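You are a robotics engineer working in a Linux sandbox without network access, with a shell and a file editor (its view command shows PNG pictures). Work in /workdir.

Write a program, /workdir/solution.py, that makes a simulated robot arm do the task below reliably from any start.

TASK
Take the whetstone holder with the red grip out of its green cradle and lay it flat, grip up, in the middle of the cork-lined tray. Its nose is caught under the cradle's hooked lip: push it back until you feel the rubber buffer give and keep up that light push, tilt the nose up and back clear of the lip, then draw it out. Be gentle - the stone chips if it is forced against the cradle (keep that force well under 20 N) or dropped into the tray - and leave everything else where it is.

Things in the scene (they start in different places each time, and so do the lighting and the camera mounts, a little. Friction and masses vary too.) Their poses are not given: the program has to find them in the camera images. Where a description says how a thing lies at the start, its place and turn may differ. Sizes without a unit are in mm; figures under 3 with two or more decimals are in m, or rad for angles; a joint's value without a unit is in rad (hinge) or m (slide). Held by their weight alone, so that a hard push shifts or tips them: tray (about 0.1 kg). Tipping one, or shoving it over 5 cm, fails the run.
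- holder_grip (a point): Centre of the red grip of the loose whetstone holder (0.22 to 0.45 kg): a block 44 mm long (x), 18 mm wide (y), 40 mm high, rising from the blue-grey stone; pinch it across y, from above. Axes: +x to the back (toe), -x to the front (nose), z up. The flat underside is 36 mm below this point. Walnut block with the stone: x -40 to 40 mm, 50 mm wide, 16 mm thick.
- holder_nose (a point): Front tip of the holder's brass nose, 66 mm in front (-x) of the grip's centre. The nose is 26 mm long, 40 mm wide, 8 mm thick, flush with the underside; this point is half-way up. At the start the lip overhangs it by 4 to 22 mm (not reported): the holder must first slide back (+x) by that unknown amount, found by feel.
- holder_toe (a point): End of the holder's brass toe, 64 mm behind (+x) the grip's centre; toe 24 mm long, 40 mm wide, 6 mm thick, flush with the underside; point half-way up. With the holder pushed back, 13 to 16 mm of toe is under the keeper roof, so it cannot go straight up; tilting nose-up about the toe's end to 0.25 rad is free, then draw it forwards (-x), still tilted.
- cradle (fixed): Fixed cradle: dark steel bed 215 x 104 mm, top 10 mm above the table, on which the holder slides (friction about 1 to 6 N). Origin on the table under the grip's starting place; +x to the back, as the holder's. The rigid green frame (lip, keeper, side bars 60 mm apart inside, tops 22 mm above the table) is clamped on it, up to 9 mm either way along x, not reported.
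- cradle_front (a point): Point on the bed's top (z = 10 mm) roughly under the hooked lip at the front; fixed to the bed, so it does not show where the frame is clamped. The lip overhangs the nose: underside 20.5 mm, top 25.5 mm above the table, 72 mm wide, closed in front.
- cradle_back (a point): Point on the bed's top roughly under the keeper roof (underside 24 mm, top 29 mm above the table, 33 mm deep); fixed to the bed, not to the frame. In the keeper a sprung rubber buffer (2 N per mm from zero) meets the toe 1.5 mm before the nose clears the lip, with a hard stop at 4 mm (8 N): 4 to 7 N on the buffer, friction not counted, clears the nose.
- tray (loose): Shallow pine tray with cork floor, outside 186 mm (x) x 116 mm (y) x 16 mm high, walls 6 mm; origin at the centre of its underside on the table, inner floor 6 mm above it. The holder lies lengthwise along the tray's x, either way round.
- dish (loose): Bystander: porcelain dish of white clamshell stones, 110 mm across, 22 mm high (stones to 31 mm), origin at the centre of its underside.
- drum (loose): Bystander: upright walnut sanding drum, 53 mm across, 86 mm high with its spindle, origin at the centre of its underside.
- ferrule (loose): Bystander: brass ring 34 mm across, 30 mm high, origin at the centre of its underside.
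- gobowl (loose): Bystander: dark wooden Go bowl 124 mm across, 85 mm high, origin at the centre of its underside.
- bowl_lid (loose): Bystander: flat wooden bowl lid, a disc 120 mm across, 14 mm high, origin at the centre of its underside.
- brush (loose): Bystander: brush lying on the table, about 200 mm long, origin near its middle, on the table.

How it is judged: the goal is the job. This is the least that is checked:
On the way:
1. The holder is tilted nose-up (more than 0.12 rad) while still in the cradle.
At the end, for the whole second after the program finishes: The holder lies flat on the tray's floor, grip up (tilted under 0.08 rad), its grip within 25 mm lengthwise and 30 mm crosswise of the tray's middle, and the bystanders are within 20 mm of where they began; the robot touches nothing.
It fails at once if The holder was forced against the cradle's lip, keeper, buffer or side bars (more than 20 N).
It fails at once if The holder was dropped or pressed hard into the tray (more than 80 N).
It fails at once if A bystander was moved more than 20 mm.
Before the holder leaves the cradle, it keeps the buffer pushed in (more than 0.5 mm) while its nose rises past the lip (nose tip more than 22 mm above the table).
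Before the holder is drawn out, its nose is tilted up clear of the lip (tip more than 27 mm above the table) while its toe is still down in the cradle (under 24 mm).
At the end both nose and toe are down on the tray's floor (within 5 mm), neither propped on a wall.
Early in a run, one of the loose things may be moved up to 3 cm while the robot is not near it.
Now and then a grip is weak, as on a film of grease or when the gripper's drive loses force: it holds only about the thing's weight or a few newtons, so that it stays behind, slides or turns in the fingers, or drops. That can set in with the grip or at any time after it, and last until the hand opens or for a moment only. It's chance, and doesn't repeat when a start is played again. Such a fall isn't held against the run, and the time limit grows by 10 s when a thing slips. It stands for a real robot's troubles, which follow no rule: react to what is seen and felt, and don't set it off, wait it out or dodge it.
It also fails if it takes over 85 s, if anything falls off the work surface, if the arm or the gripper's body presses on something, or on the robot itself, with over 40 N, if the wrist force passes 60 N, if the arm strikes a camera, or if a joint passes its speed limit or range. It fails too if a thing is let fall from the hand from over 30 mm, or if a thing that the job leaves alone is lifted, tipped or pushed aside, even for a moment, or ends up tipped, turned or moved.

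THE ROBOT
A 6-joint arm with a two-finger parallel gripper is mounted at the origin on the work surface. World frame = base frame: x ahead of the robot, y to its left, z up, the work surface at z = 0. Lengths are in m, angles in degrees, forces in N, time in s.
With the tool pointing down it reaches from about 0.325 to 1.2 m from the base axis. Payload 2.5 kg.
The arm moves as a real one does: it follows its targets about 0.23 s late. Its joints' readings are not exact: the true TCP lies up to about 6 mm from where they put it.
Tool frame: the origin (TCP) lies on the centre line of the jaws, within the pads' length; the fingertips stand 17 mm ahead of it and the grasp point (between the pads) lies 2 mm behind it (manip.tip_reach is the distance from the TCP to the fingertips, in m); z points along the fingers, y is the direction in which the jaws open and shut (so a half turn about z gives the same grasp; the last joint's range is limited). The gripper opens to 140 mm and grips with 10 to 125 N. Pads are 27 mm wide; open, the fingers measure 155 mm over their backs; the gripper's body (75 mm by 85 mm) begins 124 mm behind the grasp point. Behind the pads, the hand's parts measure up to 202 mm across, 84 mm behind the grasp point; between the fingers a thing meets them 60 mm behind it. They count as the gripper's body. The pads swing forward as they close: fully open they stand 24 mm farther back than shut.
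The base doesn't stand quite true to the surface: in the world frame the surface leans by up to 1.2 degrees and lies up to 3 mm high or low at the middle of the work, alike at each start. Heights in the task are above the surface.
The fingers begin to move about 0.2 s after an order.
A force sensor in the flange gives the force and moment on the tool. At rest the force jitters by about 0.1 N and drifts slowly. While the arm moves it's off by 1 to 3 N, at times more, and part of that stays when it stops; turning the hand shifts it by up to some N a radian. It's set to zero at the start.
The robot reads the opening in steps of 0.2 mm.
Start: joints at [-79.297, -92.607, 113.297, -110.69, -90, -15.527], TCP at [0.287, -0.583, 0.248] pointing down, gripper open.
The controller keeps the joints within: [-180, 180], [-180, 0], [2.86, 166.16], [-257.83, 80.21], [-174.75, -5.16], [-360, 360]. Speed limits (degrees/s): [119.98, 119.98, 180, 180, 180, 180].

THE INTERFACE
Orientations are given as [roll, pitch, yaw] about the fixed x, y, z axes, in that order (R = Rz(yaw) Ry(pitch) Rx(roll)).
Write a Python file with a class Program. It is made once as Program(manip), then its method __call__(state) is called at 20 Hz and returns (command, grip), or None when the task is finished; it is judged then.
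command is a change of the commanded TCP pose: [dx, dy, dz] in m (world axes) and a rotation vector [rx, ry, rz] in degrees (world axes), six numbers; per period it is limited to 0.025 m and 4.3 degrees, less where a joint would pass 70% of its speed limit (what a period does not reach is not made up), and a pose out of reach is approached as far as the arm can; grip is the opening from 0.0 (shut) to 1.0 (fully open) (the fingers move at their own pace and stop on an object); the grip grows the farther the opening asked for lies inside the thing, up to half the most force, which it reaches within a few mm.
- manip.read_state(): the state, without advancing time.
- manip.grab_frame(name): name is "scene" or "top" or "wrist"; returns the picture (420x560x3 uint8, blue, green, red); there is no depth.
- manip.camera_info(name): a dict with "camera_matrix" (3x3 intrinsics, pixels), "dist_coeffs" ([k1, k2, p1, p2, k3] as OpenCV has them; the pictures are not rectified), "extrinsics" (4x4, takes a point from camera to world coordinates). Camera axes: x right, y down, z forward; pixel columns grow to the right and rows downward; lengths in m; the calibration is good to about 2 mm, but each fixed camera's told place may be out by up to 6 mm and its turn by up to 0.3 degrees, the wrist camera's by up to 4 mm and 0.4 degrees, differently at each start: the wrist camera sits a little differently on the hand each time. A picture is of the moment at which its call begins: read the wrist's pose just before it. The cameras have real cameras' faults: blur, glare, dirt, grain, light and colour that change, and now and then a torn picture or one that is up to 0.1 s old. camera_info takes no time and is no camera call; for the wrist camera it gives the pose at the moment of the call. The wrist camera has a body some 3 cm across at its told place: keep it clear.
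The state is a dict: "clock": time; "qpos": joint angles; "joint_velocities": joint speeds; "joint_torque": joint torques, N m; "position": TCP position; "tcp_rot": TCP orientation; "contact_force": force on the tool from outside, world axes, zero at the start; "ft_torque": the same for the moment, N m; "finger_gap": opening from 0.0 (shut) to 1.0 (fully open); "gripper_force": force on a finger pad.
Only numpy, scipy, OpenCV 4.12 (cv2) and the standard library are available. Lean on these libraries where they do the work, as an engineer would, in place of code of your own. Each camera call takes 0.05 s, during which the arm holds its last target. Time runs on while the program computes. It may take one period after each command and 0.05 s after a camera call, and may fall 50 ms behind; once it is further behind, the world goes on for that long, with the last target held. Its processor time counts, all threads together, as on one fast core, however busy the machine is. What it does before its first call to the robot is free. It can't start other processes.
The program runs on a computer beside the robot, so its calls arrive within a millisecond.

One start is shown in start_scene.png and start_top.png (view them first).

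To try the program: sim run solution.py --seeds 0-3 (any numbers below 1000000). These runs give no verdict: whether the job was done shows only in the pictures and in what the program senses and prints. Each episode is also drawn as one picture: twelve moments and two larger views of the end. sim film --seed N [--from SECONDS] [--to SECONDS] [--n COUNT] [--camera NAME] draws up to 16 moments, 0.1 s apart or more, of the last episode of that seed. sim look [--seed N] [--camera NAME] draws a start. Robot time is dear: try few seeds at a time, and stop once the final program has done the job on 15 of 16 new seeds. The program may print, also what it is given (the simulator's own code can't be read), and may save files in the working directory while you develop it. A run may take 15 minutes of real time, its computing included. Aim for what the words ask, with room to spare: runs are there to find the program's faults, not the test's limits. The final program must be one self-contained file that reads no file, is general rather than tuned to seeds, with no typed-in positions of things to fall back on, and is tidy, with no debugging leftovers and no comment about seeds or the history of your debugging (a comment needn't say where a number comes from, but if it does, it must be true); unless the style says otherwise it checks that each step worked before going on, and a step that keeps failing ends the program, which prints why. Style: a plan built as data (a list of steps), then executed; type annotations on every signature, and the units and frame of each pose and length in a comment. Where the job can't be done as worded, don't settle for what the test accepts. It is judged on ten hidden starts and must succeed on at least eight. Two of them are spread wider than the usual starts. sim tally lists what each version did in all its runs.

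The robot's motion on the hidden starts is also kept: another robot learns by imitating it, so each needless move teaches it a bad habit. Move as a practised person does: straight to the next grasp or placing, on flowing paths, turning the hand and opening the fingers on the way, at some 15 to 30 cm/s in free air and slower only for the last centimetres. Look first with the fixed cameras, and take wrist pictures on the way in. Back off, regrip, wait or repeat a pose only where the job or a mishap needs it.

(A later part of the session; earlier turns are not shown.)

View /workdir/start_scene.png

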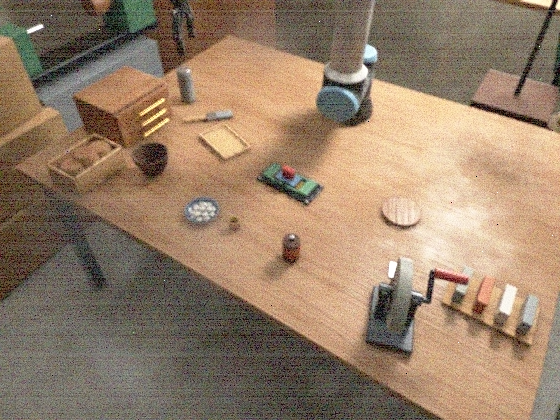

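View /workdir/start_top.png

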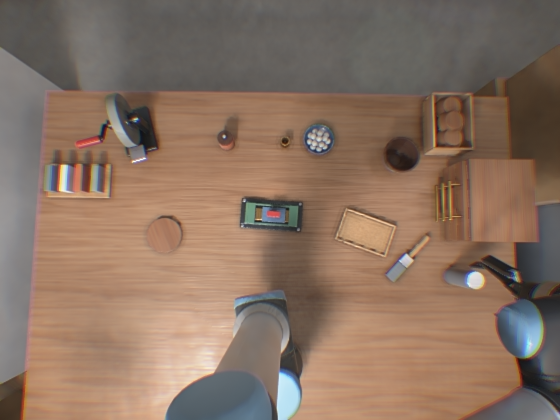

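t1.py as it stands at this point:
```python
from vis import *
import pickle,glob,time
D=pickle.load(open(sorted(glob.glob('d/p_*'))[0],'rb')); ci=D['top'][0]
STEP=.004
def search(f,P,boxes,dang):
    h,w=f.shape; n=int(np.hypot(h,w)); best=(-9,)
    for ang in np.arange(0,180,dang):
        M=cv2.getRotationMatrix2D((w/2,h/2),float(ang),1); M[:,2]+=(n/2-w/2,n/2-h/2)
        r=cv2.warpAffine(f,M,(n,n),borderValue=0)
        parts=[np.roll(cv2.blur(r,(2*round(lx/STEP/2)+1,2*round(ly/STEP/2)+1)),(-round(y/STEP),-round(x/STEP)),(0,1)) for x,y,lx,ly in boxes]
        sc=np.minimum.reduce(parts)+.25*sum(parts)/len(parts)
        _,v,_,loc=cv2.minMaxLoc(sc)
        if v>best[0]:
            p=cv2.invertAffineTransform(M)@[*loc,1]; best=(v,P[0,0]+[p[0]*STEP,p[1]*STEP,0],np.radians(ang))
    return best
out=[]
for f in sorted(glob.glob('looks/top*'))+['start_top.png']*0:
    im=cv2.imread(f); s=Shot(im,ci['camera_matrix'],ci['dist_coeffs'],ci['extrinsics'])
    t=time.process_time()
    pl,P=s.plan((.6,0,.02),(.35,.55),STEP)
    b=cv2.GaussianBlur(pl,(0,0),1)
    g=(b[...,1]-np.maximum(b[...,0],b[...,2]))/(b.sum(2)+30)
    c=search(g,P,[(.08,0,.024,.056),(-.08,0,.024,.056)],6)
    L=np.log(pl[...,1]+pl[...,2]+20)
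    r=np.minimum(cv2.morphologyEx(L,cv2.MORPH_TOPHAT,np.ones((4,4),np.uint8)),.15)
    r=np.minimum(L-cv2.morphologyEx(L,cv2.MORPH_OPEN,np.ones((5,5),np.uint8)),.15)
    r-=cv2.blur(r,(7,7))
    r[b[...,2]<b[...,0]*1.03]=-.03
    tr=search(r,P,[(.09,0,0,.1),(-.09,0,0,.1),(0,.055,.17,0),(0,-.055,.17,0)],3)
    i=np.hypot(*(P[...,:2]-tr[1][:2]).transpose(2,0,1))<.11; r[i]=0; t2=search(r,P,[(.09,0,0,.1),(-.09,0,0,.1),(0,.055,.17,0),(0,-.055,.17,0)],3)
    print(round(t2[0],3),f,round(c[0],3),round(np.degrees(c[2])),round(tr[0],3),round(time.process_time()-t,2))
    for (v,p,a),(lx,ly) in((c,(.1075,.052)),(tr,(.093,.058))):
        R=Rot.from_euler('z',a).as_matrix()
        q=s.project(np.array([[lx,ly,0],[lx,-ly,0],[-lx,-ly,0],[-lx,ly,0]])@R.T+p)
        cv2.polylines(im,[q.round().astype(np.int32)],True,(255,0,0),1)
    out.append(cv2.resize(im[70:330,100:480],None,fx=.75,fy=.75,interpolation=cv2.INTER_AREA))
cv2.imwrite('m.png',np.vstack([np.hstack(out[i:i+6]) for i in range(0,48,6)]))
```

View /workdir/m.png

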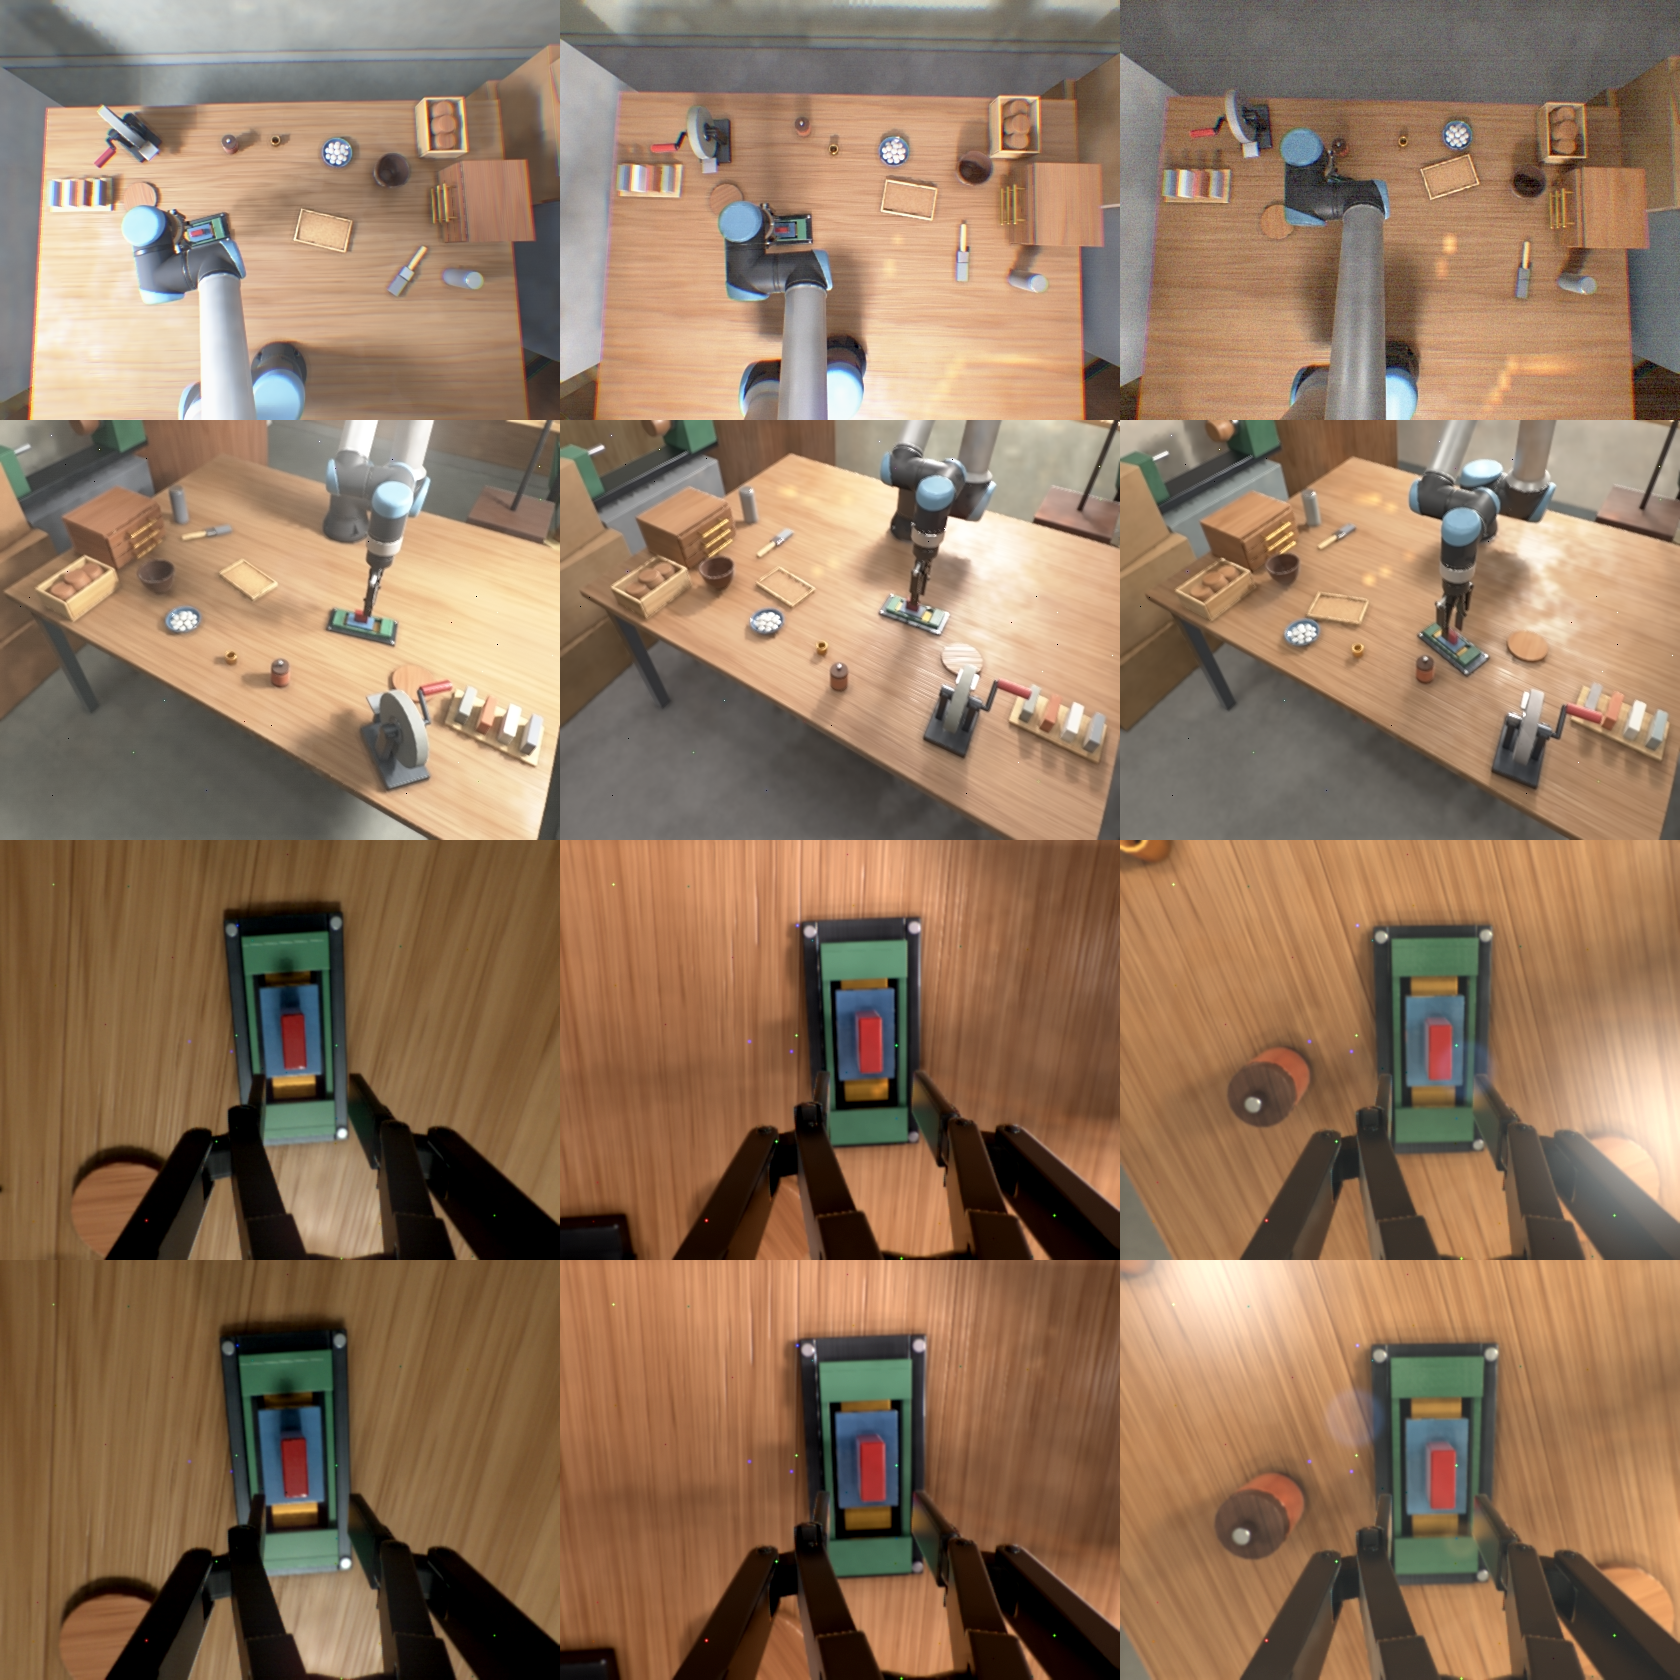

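```bash
cd /workdir; cat > p_head.py <<'E'
"""Take the whetstone holder out of its hooked cradle and lay it in the tray.

Units are m, rad, N and s unless a comment says otherwise. A pose is a 4x4 matrix; it takes
points of the thing's own frame to the world (base) frame unless a comment says otherwise.

  holder: origin on its underside below the grip's centre, +x to the toe, z up
  frame:  the cradle's green frame; origin on the bed below the middle of the lip's free edge,
          +x to the keeper, z up
  tray:   origin at the middle of its cork floor, x lengthwise, z up
  tool:   origin at the TCP, z along the fingers, y across the jaws
"""
from __future__ import annotations

from dataclasses import dataclass
from typing import Any, Callable, Iterator, NamedTuple, Optional, Sequence

import cv2
import numpy as np
from scipy.optimize import least_squares
from scipy.spatial.transform import Rotation

Array = np.ndarray
Command = tuple[Array, float]  # pose change (m and degrees, world axes) and opening (0 to 1)
Motion = Iterator[Command]

PERIOD = 0.05  # s
FULL_GAP = 0.140  # m between the open pads

# Holder, m in its own frame.
NOSE_X, TOE_X = -0.066, 0.064
GRIP_WIDTH, GRIP_TOP = 0.018, 0.056
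# Cradle, m in the green frame's own frame.
BED_Z = 0.010  # m, bed above the table
LIP_TOP, KEEPER_TOP = 0.0155, 0.019
KEEPER_X = 0.117  # free edge of the keeper roof
BUFFER_X = 0.1285  # face of the rubber buffer at rest
FRAME_MIDDLE = 0.0595
BUFFER_RATE = 2000.0  # N/m
# Tray, m above the table.
FLOOR_Z, RIM_Z = 0.006, 0.016


# ---------------------------------------------------------------- geometry

def pose(place: Sequence[float] = (0, 0, 0), turn: Sequence[float] = (0, 0, 0)) -> Array:
    """Pose from a place (m) and a rotation vector (rad), both in the parent frame."""
    result = np.eye(4)
    result[:3, :3] = cv2.Rodrigues(np.asarray(turn, float))[0]
    result[:3, 3] = place
    return result


def apply(transform: Array, points: Array | Sequence[float]) -> Array:
    """Points (m) taken from a pose's own frame to its parent frame."""
    return np.asarray(points, float) @ transform[:3, :3].T + transform[:3, 3]


def between(a: Array, b: Array) -> Array:
    """Pose b in the frame of pose a."""
    return np.linalg.inv(a) @ b


def rotvec(transform: Array) -> Array:
    """Rotation vector (rad) of a pose or a rotation matrix."""
    return Rotation.from_matrix(transform[:3, :3]).as_rotvec()


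def yaw_of(transform: Array) -> float:
    """Heading (rad) of a pose's x axis in its parent frame."""
    return float(np.arctan2(transform[1, 0], transform[0, 0]))


def levelled(transform: Array) -> Array:
    """The pose with its place and heading kept and its z axis upright."""
    return pose(transform[:3, 3], (0, 0, yaw_of(transform)))


def facing(transform: Array, direction: Array, about_x: float = 0.0) -> Array:
    """The pose, half turned about its point (about_x m, 0) if its x opposes a world direction."""
    if transform[:3, 0] @ direction >= 0:
        return transform
    return transform @ pose((2 * about_x, 0, 0), (0, 0, np.pi))


def median_pose(poses: Sequence[Array]) -> Array:
    """Axis-wise median of poses that lie close together."""
    offsets = [between(poses[0], p) for p in poses]
    return poses[0] @ pose(np.median([o[:3, 3] for o in offsets], axis=0),
                           np.median([rotvec(o) for o in offsets], axis=0))


E
cat > p_vis.py <<'E'
# ---------------------------------------------------------------- pictures

@dataclass
class Shot:
    """A picture with its calibration."""
    image: Array  # float32, blue, green, red
    matrix: Array  # intrinsics, pixels
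    distortion: Array
    camera: Array  # camera pose, world
    tool: Optional[Array] = None  # tool pose, world; given for wrist pictures only
    gap: float = 0.0  # m between the pads

    def project(self, points: Array) -> Array:
        """Pixels of world points (m); points far outside the view stay outside it."""
        local = (points - self.camera[:3, 3]) @ self.camera[:3, :3]
        ray = local[..., :2] / np.maximum(local[..., 2:], 1e-3)
        r2 = np.minimum((ray ** 2).sum(-1, keepdims=True), 1.0)
        k1, k2, _, _, k3 = self.distortion  # the tangential terms are far below a pixel
        ray = ray * (1 + r2 * (k1 + r2 * (k2 + r2 * k3)))
        return ray * self.matrix.diagonal()[:2] + self.matrix[:2, 2]

    def sample(self, pixels: Array) -> Array:
        """Colours at a two-dimensional array of pixels."""
        return cv2.remap(self.image, pixels.astype(np.float32), None, cv2.INTER_LINEAR,
                         borderMode=cv2.BORDER_REPLICATE)

    def sees(self, points: Array) -> Array:
        """Which world points (m) lie in the picture and are not behind the fingers."""
        pixels = self.project(points)
        seen = ((pixels > 4) & (pixels < np.array(self.image.shape[1::-1]) - 5)).all(-1)
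        if self.tool is not None:
            to_tool = np.linalg.inv(self.tool)
            eye, ends = apply(to_tool, self.camera[:3, 3]), apply(to_tool, points)
            for x in (0.017, 0.0, -0.017):  # m, tool frame: planes through the fingers
                share = (x - eye[0]) / np.minimum(ends[:, 0] - eye[0], -1e-6)
                _, y, z = (eye + share[:, None] * (ends - eye)).T
                back = self.gap / 2 + np.where(z > -0.04, 0.014, 0.07)
                seen &= ~((share < 1.05) & (z < 0.021)
                          & (abs(y) > self.gap / 2 - 0.004) & (abs(y) < back))
        return seen


def greenness(plan: Array) -> Array:
    blue, green, red = cv2.split(cv2.GaussianBlur(plan, (0, 0), 1))
    return (green - (3 * red + blue) / 4 - np.maximum(blue - green, 0)) / (blue + green + red + 30)


def redness(plan: Array) -> Array:
    blue, green, red = cv2.split(plan)
    return np.maximum(red + np.minimum(blue, green) / 2 - 1.75 * green, 0) / (red + green + 30)


def blueness(plan: Array) -> Array:
    blue, green, red = cv2.split(plan)
    return np.maximum(blue - (red + green) / 2, 0) / (blue + green + red + 60)


def pale_lines(plan: Array) -> Array:
    """Thin bright lines on wood-coloured ground."""
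    light = np.log(plan[..., 0] + plan[..., 1] + 20)
    lines = np.minimum(cv2.morphologyEx(light, cv2.MORPH_TOPHAT, np.ones((5, 5), np.uint8)), 0.15)
    lines = cv2.GaussianBlur(lines, (0, 0), 0.6) - cv2.blur(lines, (9, 9))
    soft = cv2.blur(plan, (3, 3))
    lines[soft[..., 2] < 1.03 * soft[..., 0]] = -0.03
    return lines


class Pattern(NamedTuple):
    """How a thing looks from above: boxes that must all be strong in their feature."""
    height: float  # m above the table of the plane in which the boxes lie
    origin_z: float  # m above the table of the thing's origin
    step: float  # m per cell of the search grid
    turn_step: float  # rad
    least: float  # lowest score that counts as found
    boxes: tuple[tuple[Callable[[Array], Array], float, float, float, float], ...]  # x, y, size; m


FRAME_PATTERN = Pattern(0.027, BED_Z, 0.004, 0.07, 0.008, (
    (greenness, 0.076, 0, 0.024, 0.056), (greenness, -0.076, 0, 0.024, 0.056),
    (redness, 0, 0, 0.072, 0.04)))
HOLDER_PATTERN = Pattern(0.050, BED_Z, 0.003, 0.1, 0.01, (
    (redness, 0, 0, 0.042, 0.012), (blueness, 0, 0, 0.084, 0.048)))
TRAY_PATTERN = Pattern(RIM_Z, FLOOR_Z, 0.003, 0.06, 0.012, (
    (pale_lines, 0.09, 0, 0, 0.096), (pale_lines, -0.09, 0, 0, 0.096),
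    (pale_lines, 0, 0.054, 0.156, 0), (pale_lines, 0, -0.054, 0.156, 0)))


def search(shot: Shot, pattern: Pattern, centre: Sequence[float], half: Sequence[float],
           yaws: tuple[float, float] = (0.0, np.pi)) -> tuple[float, Array]:
    """Score and level pose of a pattern's best match in a world area (centre +- half, m)."""
    step = pattern.step
    xs, ys = np.meshgrid(*(np.arange(c - h, c + h, step) for c, h in zip(centre, half)))
    plan = shot.sample(shot.project(np.dstack([xs, ys, np.full_like(xs, pattern.height)])))
    features = {f: f(plan) for f in {box[0] for box in pattern.boxes}}
    middle = (np.array(xs.shape[::-1]) - 1) / 2
    best_score, best = -1.0, np.eye(4)
    for yaw in np.arange(*yaws, pattern.turn_step):
        warp = cv2.getRotationMatrix2D(tuple(middle), np.degrees(yaw), 1)
        size = (abs(warp[:, :2]) @ (2 * middle)).astype(int) + 1
        warp[:, 2] += size / 2 - middle
        turned = {f: cv2.warpAffine(image, warp, tuple(size)) for f, image in features.items()}
        product = np.ones(size[::-1], np.float32)
        for feature, x, y, length, width in pattern.boxes:
            mean = cv2.blur(turned[feature], (round(length / step) | 1, round(width / step) | 1))
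            product *= np.roll(np.maximum(mean, 0), (-round(y / step), -round(x / step)), (0, 1))
        _, peak, _, cell = cv2.minMaxLoc(product)
        score = peak ** (1 / len(pattern.boxes))
        if score > best_score:
            x, y = cv2.invertAffineTransform(warp) @ (*cell, 1) * step + (xs[0, 0], ys[0, 0])
            best_score, best = score, pose((x, y, pattern.origin_z), (0, 0, yaw))
    return best_score, best


class Outline(NamedTuple):
    """Sample points along a thing's edges, in its own frame."""
    points: Array  # m
    along: Array  # unit direction of the edge; the thing's face lies to its left, seen from above
    colour: Array  # weights of blue, green and red whose sum is high on that face
    ridge: bool  # thin bright lines instead of steps


def outline(edges: Sequence[tuple], ridge: bool = False) -> Outline:
    """Outline from level edges (x0, y0, x1, y1, z, colour), mm in the thing's frame."""
    rows = []
    for x0, y0, x1, y1, z, colour in edges:
        a, b = np.array([x0, y0, z]) / 1000, np.array([x1, y1, z]) / 1000
        length = np.linalg.norm(b - a)
        for share in np.linspace(0.1, 0.9, int(np.clip(length / 0.005, 6, 14))):
            rows.append([a + share * (b - a), (b - a) / length, colour])
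    return Outline(*np.array(rows).transpose(1, 0, 2), ridge)


def rectangle(x0: float, x1: float, half_y: float, z: float, colour: tuple) -> list[tuple]:
    """Edges of a level face, mm in the thing's frame."""
    corners = [(x0, -half_y), (x1, -half_y), (x1, half_y), (x0, half_y)]
    return [(*corners[i - 1], *corners[i], z, colour) for i in range(4)]


RED, BLUE, GREEN = (0, -1, 1), (1, 0, -0.7), (0, 1, -0.85)
BRASS, PALE, DARK = (-0.6, 0, 0.6), (0.5, 0.5, 0), (0.3, 0, -0.7)
HOLDER_OUTLINE = outline(rectangle(-22, 22, 9, 56, RED) + rectangle(-40, 40, 25, 16, BLUE))
FRAME_OUTLINE = outline(rectangle(-31, 0, 36, 15.5, GREEN) + rectangle(117, 150, 36, 19, GREEN) + [
    (5, -36, 105, -36, 12, GREEN), (105, -30, 5, -30, 12, GREEN),
    (5, 30, 105, 30, 12, GREEN), (105, 36, 5, 36, 12, GREEN)])
BED_OUTLINE = outline(rectangle(-107.5, 107.5, 52, 0, DARK))
TRAY_OUTLINE = outline(rectangle(-90, 90, 55, 10, PALE), ridge=True)


def fit(shot: Shot, model: Outline, guess: Array, spread: Sequence[float],
        reaches: Sequence[int] = (12, 5, 3)) -> tuple[float, Array]:
    """Fit an outline to a picture; returns the share of its visible edges matched, and the pose.

    spread: how far the guess may be out along (m) and about (rad) the thing's own axes.
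    reaches: pixels searched on either side of the edges in each round.
    """
    change = np.zeros(6)  # in units of spread
    scale = np.asarray(spread)

    def placed(values: Array) -> Array:
        return guess @ pose(values[:3] * scale[:3], values[3:] * scale[3:])

    matched = 0.0
    for reach in reaches:
        current = placed(change)
        seen = shot.sees(apply(current, model.points))
        if seen.sum() < 16:
            return 0.0, guess
        points = model.points[seen]
        pixels = shot.project(apply(current, points))
        tangent = shot.project(apply(current, points + 0.001 * model.along[seen])) - pixels
        tangent /= np.linalg.norm(tangent, axis=1, keepdims=True)
        inward = tangent[:, ::-1] * (1, -1)
        offsets = np.arange(-reach - 5, reach + 5.25, 0.5)
        lines = pixels[:, None] + offsets[:, None] * inward[:, None]
        colours = sum(shot.sample(lines + side * tangent[:, None]) for side in (-1.5, 0, 1.5)) / 3
        profile = cv2.GaussianBlur((colours * model.colour[seen, None]).sum(-1), (9, 1), 1.6)
        before, after = np.roll(profile, 2, 1), np.roll(profile, -2, 1)
        if model.ridge:
            response = profile - np.maximum(np.roll(profile, 9, 1), np.roll(profile, -9, 1))
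        else:
            response = after - before
        response, offsets = response[:, 10:-10], offsets[10:-10]
        best = (response * (1 - 0.4 * (offsets / reach) ** 2)).argmax(1)
        strength = response[np.arange(len(best)), best]
        crest = np.maximum(response - 0.6 * strength[:, None], 0)
        crest *= abs(offsets - offsets[best, None]) <= 2
        clear = strength > max(2.5, 0.15 * np.percentile(strength, 80))
        if clear.sum() < 12:
            return 0.0, guess
        shift = (crest[clear] @ offsets) / crest[clear].sum(1)
        points, inward = points[clear], inward[clear]
        found = pixels[clear] + shift[:, None] * inward

        def misses(values: Array) -> Array:
            return ((shot.project(apply(placed(values), points)) - found) * inward).sum(1)

        change = least_squares(lambda values: np.r_[misses(values), values], change, loss="soft_l1",
                               f_scale=reach / 6, max_nfev=6, ftol=1e-3).x
        matched = float((abs(misses(change)) < 1.5).sum() / seen.sum())
    return matched, placed(change)


E
cat > lib.py <<'E'
exec(open('/workdir/p_head.py').read()+open('/workdir/p_vis.py').read())
import glob,pickle,time
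np.set_printoptions(precision=4,suppress=True,linewidth=200)
def tp(st):
    T=np.eye(4);T[:3,:3]=Rotation.from_euler('xyz',st['tcp_rot'],degrees=True).as_matrix();T[:3,3]=st['position'];return T
def mk(n,st,ci,im): return Shot(im.astype(np.float32),ci['camera_matrix'],ci['dist_coeffs'],ci['extrinsics'],tp(st) if n=='wrist' else None,st['finger_gap']*.14)
def ps(T): return np.r_[T[:3,3]*1000,Rotation.from_matrix(T[:3,:3]).as_euler('xyz',degrees=True)].round(1)
def draw(im,s,m,T,k=1):
    P=apply(T,m.points)
    for q,v in zip(s.project(P),s.sees(P)): cv2.circle(im,tuple(((q+.5)*k).astype(int).tolist()),1,(0,255,255) if v else (255,0,255),-1)
E
cat > t3.py <<'E'
from lib import *
D=pickle.load(open(sorted(glob.glob('d/p_*'))[0],'rb')); ci=D['top'][0]
out=[]
for f in sorted(glob.glob('looks/top*')):
    im=cv2.imread(f); s=mk('top',D['st'],ci,im); t=time.process_time()
    c=search(s,FRAME_PATTERN,(.6,0),(.3,.55)); t1=time.process_time(); tr=search(s,TRAY_PATTERN,(.6,0),(.3,.55)); t2=time.process_time()
    h=search(s,HOLDER_PATTERN,(.6,0),(.3,.55))
    print(f,round(c[0],3),round(tr[0],3),round(h[0],3),ps(between(c[1],h[1]))[[0,1,5]],round(t1-t,2),round(t2-t1,2))
    for (v,T),(lx,ly) in((c,(.1075,.052)),(tr,(.093,.058))):
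        q=s.project(apply(T,[[lx,ly,0],[lx,-ly,0],[-lx,-ly,0],[-lx,ly,0]]))
        cv2.polylines(im,[q.round().astype(np.int32)],True,(255,0,0),1)
    out.append(cv2.resize(im[70:330,100:480],None,fx=.75,fy=.75,interpolation=cv2.INTER_AREA))
cv2.imwrite('m.png',np.vstack([np.hstack(out[i:i+6]) for i in range(0,48,6)]))
o=[]
for f in sorted(glob.glob('d/a_*')):
    sh,log,_=pickle.load(open(f,'rb'))
    for i in (0,1,19,20):
        s=mk(*sh[i]); c=search(s,FRAME_PATTERN,(.6,0),(.3,.55)); tr=search(s,TRAY_PATTERN,(.6,0),(.3,.55)); print(sh[i][0],c[0],ps(c[1]),tr[0],ps(tr[1]))
        if i==0: F0=c[1]
    for i in (11,12,13,14,15,16,17,18,21,22):
        s=mk(*sh[i]); t=time.process_time()
        v,F=search(s,FRAME_PATTERN,F0[:2,3],(.13,.13),(yaw_of(F0)-.14,yaw_of(F0)+.15))
        q,F=fit(s,FRAME_OUTLINE,F@pose((-FRAME_MIDDLE,0,0)),(.01,.01,.006,.01,.01,.1))
        vh,H=search(s,HOLDER_PATTERN,F0[:2,3],(.07,.07),(yaw_of(F),yaw_of(F)+.01))
        H[2,3]=F[2,3]
        qh,H=fit(s,HOLDER_OUTLINE,H,(.01,.01,.006,.05,.05,.1))
        qb,B=fit(s,BED_OUTLINE,H,(.01,.002,.002,.01,.01,.01),(14,4))
        print(i,round(v,3),round(q,2),ps(F),round(vh,3),round(qh,2),ps(between(F,H)),round(qb,2),ps(between(H,B))[0],round(time.process_time()-t,3))
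        if i in(15,22):
            im=cv2.resize(sh[i][3],None,fx=2,fy=2,interpolation=cv2.INTER_CUBIC); draw(im,s,FRAME_OUTLINE,F,2);draw(im,s,HOLDER_OUTLINE,H,2);draw(im,s,BED_OUTLINE,B,2); o.append(im[100:750,350:850])
cv2.imwrite('n.png',np.vstack([np.hstack(o[::2]),np.hstack(o[1::2])]))
E
OMP_NUM_THREADS=1 python3 t3.py
```

View /workdir/m.png

View /workdir/n.png

```text
looks/top_100.png 0.083 0.066 0.096 [-8.7  1.1 -5.7] 0.13 0.24
looks/top_101.png 0.067 0.025 0.094 [-12.3   0.7  -4. ] 0.11 0.23
looks/top_102.png 0.067 0.077 0.097 [-12.4   2.   -3.4] 0.1 0.2
looks/top_103.png 0.075 0.066 0.081 [-9.1  3.  -3.4] 0.1 0.22
looks/top_104.png 0.082 0.063 0.107 [-8.4  1.2 -0. ] 0.07 0.16
looks/top_105.png 0.073 0.037 0.071 [-8.4 -1.  -4.6] 0.06 0.16
looks/top_106.png 0.072 0.059 0.102 [-1.   1.3 -4. ] 0.06 0.17
looks/top_107.png 0.075 0.077 0.094 [-0.6  1.7 -4.6] 0.09 0.16
looks/top_108.png 0.068 0.045 0.09 [-5.8  2.6 -6.9] 0.11 0.22
looks/top_109.png 0.074 0.058 0.108 [-9.2  2.6 -3.4] 0.06 0.15
looks/top_110.png 0.07 0.038 0.079 [-0.6  3.  -6.3] 0.06 0.15
looks/top_111.png 0.074 0.074 0.091 [0.2 0.3 2.3] 0.06 0.16
looks/top_112.png 0.062 0.057 0.09 [-0.2  0.7  4. ] 0.19 0.2
looks/top_113.png 0.063 0.073 0.095 [ 2.  -2.4 -0.6] 0.11 0.22
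looks/top_114.png 0.067 0.056 0.105 [-11.2   0.9  -3.4] 0.11 0.23
looks/top_115.png 0.046 0.03 0.069 [-0.6 -0.4 -2.3] 0.1 0.26
looks/top_116.png 0.023 0.014 0.031 [-5.1  4.5  1.1] 0.06 0.13
looks/top_117.png 0.086 0.052 0.105 [ 0.3  1.9 -2.9] 0.06 0.14
looks/top_118.png 0.056 0.021 0.073 [-7.2  3.8  0.6] 0.06 0.19
looks/top_119.png 0.072 0.031 0.096 [-7.7 -0.2  3.4] 0.09 0.21
looks/top_120.png 0.079 0.068 0.098 [-10.2  -0.3  -2.3] 0.11 0.2
looks/top_121.png 0.063 0.066 0.087 [-0.5  0.9 -4. ] 0.1 0.21
looks/top_122.png 0.066 0.072 0.099 [-10.5   2.4  -6.9] 0.13 0.23
looks/top_123.png 0.081 0.062 0.113 [-8.5 -0.2 -1.7] 0.11 0.21
looks/top_124.png 0.084 0.058 0.09 [-5.7  4.8 -5.2] 0.11 0.21
looks/top_125.png 0.042 0.047 0.04 [-1.  -1.5 -0.6] 0.1 0.21
looks/top_126.png 0.066 0.039 0.091 [-6.9 -0.4 -0. ] 0.1 0.21
looks/top_127.png 0.045 0.072 0.084 [0.2 3.3 4.6] 0.1 0.23
looks/top_128.png 0.074 0.059 0.108 [-7.   3.  -2.9] 0.11 0.23
looks/top_129.png 0.056 0.055 0.095 [-11.3   0.2   2.3] 0.06 0.16
looks/top_130.png 0.059 0.078 0.097 [-9.2  4.   0.6] 0.06 0.16
looks/top_131.png 0.08 0.069 0.111 [-7.4  4.2 -0. ] 0.07 0.17
looks/top_132.png 0.078 0.066 0.091 [-12.6   2.    1.7] 0.07 0.15
looks/top_133.png 0.069 0.064 0.094 [-6.3  0.6 -7.4] 0.07 0.16
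looks/top_134.png 0.088 0.058 0.086 [ -1.3   2.1 -10.3] 0.08 0.18
looks/top_135.png 0.065 0.064 0.077 [-12.3   1.1  -6.3] 0.09 0.21
looks/top_136.png 0.069 0.032 0.111 [-1.5  2.5 -3.4] 0.11 0.22
looks/top_137.png 0.075 0.067 0.107 [ 4.1  2.6 -5.7] 0.11 0.22
looks/top_138.png 0.071 0.069 0.093 [ 1.7  3.6 -5.2] 0.11 0.22
looks/top_139.png 0.069 0.076 0.083 [-14.4   0.9  -5.7] 0.11 0.23
looks/top_140.png 0.074 0.064 0.107 [-1.1 -1.8 -0.6] 0.11 0.22
looks/top_141.png 0.077 0.047 0.107 [-8.7  3.4  1.1] 0.12 0.23
looks/top_142.png 0.083 0.037 0.117 [-1.2  0.2 -5.7] 0.11 0.24
looks/top_143.png 0.068 0.041 0.102 [-5.8  3.3 -2.3] 0.1 0.22
looks/top_144.png 0.062 0.067 0.097 [-5.6 -0.7 -1.7] 0.09 0.19
looks/top_145.png 0.057 0.041 0.09 [-2.2  1.6  0.6] 0.09 0.23
looks/top_146.png 0.069 0.078 0.09 [ 3.1  1.3 -0.6] 0.08 0.17
looks/top_147.png 0.078 0.06 0.1 [-1.7  1.3  2.3] 0.07 0.18
top 0.04734370437184054 [467.3 284.6  10.    0.    0.  104.3] 0.07334601339564346 [ 447.  -144.9    6.     0.     0.    75.6]
scene 0.06507353363014855 [470.2 273.   10.    0.    0.  104.3] 0.033936315169183086 [ 459.4 -145.     6.     0.     0.    75.6]
top 0.0 [ 298. -552.   10.    0.    0.    0.] 0.07617528670587866 [ 468.8 -156.7    6.     0.     0.    75.6]
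scene 0.056791714832149995 [470.2 273.   10.    0.    0.  104.3] 0.029887144981086855 [ 481.9 -153.8    6.     0.     0.    75.6]
11 0.083 0.94 [486.9 220.8  13.3   0.3  -0.7 103.6] 0.121 0.98 [52.1  0.3 -2.2 -1.5 -0.5  0.4] 0.84 -2.1 0.043
12 0.114 1.0 [487.1 221.   11.8  -0.1   0.2 103.7] 0.176 1.0 [52.4  0.3 -0.9 -1.2 -0.4  0.1] 0.76 -2.7 0.05
13 0.115 1.0 [487.1 221.1  11.5  -0.1   0.  103.8] 0.178 1.0 [52.4  0.3 -1.  -1.1 -0.3  0.1] 0.78 -1.1 0.047
14 0.114 0.82 [486.8 221.7  11.3   0.1  -3.  103.4] 0.177 1.0 [51.4  0.5 -3.4 -1.3  2.8  0.4] 0.67 -2.2 0.05
15 0.111 0.81 [486.8 221.7  11.3   0.1  -3.1 103.3] 0.172 0.99 [51.4  0.6 -3.9 -1.3  2.9  0.5] 0.76 -1.9 0.043
16 0.107 0.81 [486.9 221.5  10.9   0.2  -3.  103.4] 0.166 1.0 [51.5  0.7 -3.5 -1.3  2.8  0.5] 0.77 -2.4 0.041
17 0.103 0.86 [487.  221.5  11.    0.1  -2.8 103.3] 0.158 0.99 [51.6  0.7 -3.4 -1.3  2.7  0.5] 0.69 -3.4 0.042
18 0.103 0.85 [487.  221.5  10.8   0.1  -2.9 103.4] 0.158 1.0 [51.6  0.7 -3.2 -1.2  2.7  0.5] 0.76 -3.2 0.046
21 0.108 1.0 [487.2 220.7  11.6  -0.1   0.2 103.7] 0.171 0.96 [52.3  0.3 -0.9 -1.2 -0.1 -0.1] 0.76 -0.3 0.037
22 0.108 1.0 [487.2 220.8  11.5  -0.1   0.2 103.7] 0.172 0.96 [52.2  0.3 -0.2 -1.2 -0.1 -0.1] 0.71 0.2 0.045
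top 0.073404438122374 [450.1 209.1  10.    0.    0.   96.3] 0.07651545758970428 [ 547.  -231.7    6.     0.     0.    82.5]
scene 0.008587904798724443 [421.  186.4  10.    0.    0.   16. ] 0.011709779139353166 [ 550.7 -226.2    6.     0.     0.    82.5]
top 0.001540264612004646 [349.3 103.8  10.    0.    0.   24.1] 0.0756092193835877 [ 567.  -240.4    6.     0.     0.    82.5]
scene 0.025081755103744992 [460.7 216.3  10.    0.    0.   88.2] 0.0550230780413694 [ 571.2 -231.9    6.     0.     0.    82.5]
11 0.116 1.0 [454.6 158.3  12.9  -0.1  -0.   94.4] 0.152 0.95 [48.6 -0.5  0.2 -1.3 -1.2 -0. ] 0.98 8.7 0.039
12 0.117 1.0 [454.4 159.   10.9  -0.1  -0.9  94.3] 0.167 1.0 [48.4 -0.4  1.  -1.   0.2  0. ] 0.98 8.0 0.032
13 0.116 0.99 [454.3 158.9  11.2  -0.1  -0.8  94.3] 0.164 1.0 [48.4 -0.5  0.3 -1.2  0.3  0.2] 0.93 7.9 0.034
14 0.117 1.0 [454.3 158.9  10.9  -0.   -0.9  94.3] 0.165 1.0 [48.4 -0.7  0.3 -1.5  0.4 -0.2] 0.98 7.6 0.037
15 0.118 0.99 [454.3 158.8  11.   -0.1  -0.8  94.3] 0.167 1.0 [48.4 -0.4  0.5 -1.2  0.2  0. ] 1.0 7.6 0.036
16 0.118 1.0 [454.4 158.7  10.7  -0.2  -0.8  94.3] 0.164 1.0 [48.7 -0.6 -0.1 -1.5 -0.1 -0.1] 0.95 7.4 0.034
17 0.118 0.98 [454.4 158.6  10.9  -0.1  -0.6  94.3] 0.165 1.0 [48.6 -0.5 -0.2 -1.4 -0.1  0. ] 1.0 7.1 0.035
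18 0.118 0.98 [454.4 158.6  11.1  -0.2  -0.5  94.3] 0.163 1.0 [48.6 -0.4 -0.1 -1.2 -0.2  0. ] 0.98 7.2 0.038
21 0.085 1.0 [454.3 158.5  11.7   0.   -0.3  94.4] 0.162 1.0 [48.6 -0.6 -0.5 -1.5 -0.1  0.1] 0.97 7.5 0.04
22 0.084 1.0 [454.3 158.5  11.7   0.   -0.2  94.4] 0.157 0.98 [48.4 -0.7 -0.  -1.7 -0.  -0. ] 0.94 7.7 0.043
top 0.08082479765277865 [622.9 206.4  10.    0.    0.   72.2] 0.07397838289919563 [ 659.7 -208.6    6.     0.     0.   110. ]
scene 0.0523774277515082 [617.7 216.4  10.    0.    0.   72.2] 0.048830974359954156 [ 652.8 -198.3    6.     0.     0.   110. ]
top 0.0033444958970372187 [863.6 430.9  10.    0.    0.   40.1] 0.06927619676413593 [ 675.6 -199.6    6.     0.     0.   110. ]
scene 0.040842066805583485 [619.6 217.5  10.    0.    0.   80.2] 0.05420955377926823 [ 668.7 -189.4    6.     0.     0.   110. ]
11 0.092 0.99 [598.1 153.6  13.6  -0.   -0.4  73. ] 0.09 0.94 [56.7 -0.2 -0.  -0.9 -0.9 -0.3] 0.98 8.5 0.063
12 0.095 1.0 [598.  154.   12.7  -0.1  -0.8  73. ] 0.107 1.0 [57.1 -0.3 -0.5 -1.  -0.2 -0.2] 1.0 7.7 0.057
13 0.097 1.0 [597.9 154.   12.8  -0.   -0.8  72.9] 0.109 1.0 [56.7 -0.3  0.4 -1.  -0.1 -0.1] 1.0 8.2 0.057
14 0.094 1.0 [598.  153.9  12.8  -0.   -0.8  72.9] 0.107 1.0 [57.1 -0.2 -0.8 -1.2 -0.1 -0.2] 1.0 7.8 0.054
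15 0.094 0.99 [598.2 153.9  12.8  -0.1  -0.9  72.9] 0.096 1.0 [57.1 -0.2 -0.7 -1.  -0.1 -0.2] 1.0 7.7 0.055
16 0.092 0.99 [598.3 153.9  12.5  -0.   -0.9  73. ] 0.098 1.0 [57.3 -0.2 -1.1 -1.2 -0.3 -0.2] 1.0 7.3 0.054
17 0.093 1.0 [598.4 153.8  12.8  -0.   -0.8  73. ] 0.09 1.0 [57.1 -0.1 -0.8 -1.  -0.2 -0.1] 0.97 7.5 0.053
18 0.093 1.0 [598.4 153.8  12.8  -0.   -0.8  73. ] 0.089 1.0 [57.2 -0.1 -1.  -1.  -0.3 -0.1] 0.97 7.5 0.057
21 0.068 1.0 [598.3 153.7  13.2   0.   -0.4  72.9] 0.079 1.0 [57.   0.  -1.6 -1.2 -0.2  0.1] 1.0 7.7 0.057
22 0.068 1.0 [598.2 153.7  13.2   0.   -0.3  72.9] 0.086 1.0 [57.1 -0.1 -1.3 -1.4 -0.4 -0.2] 1.0 7.7 0.053
```

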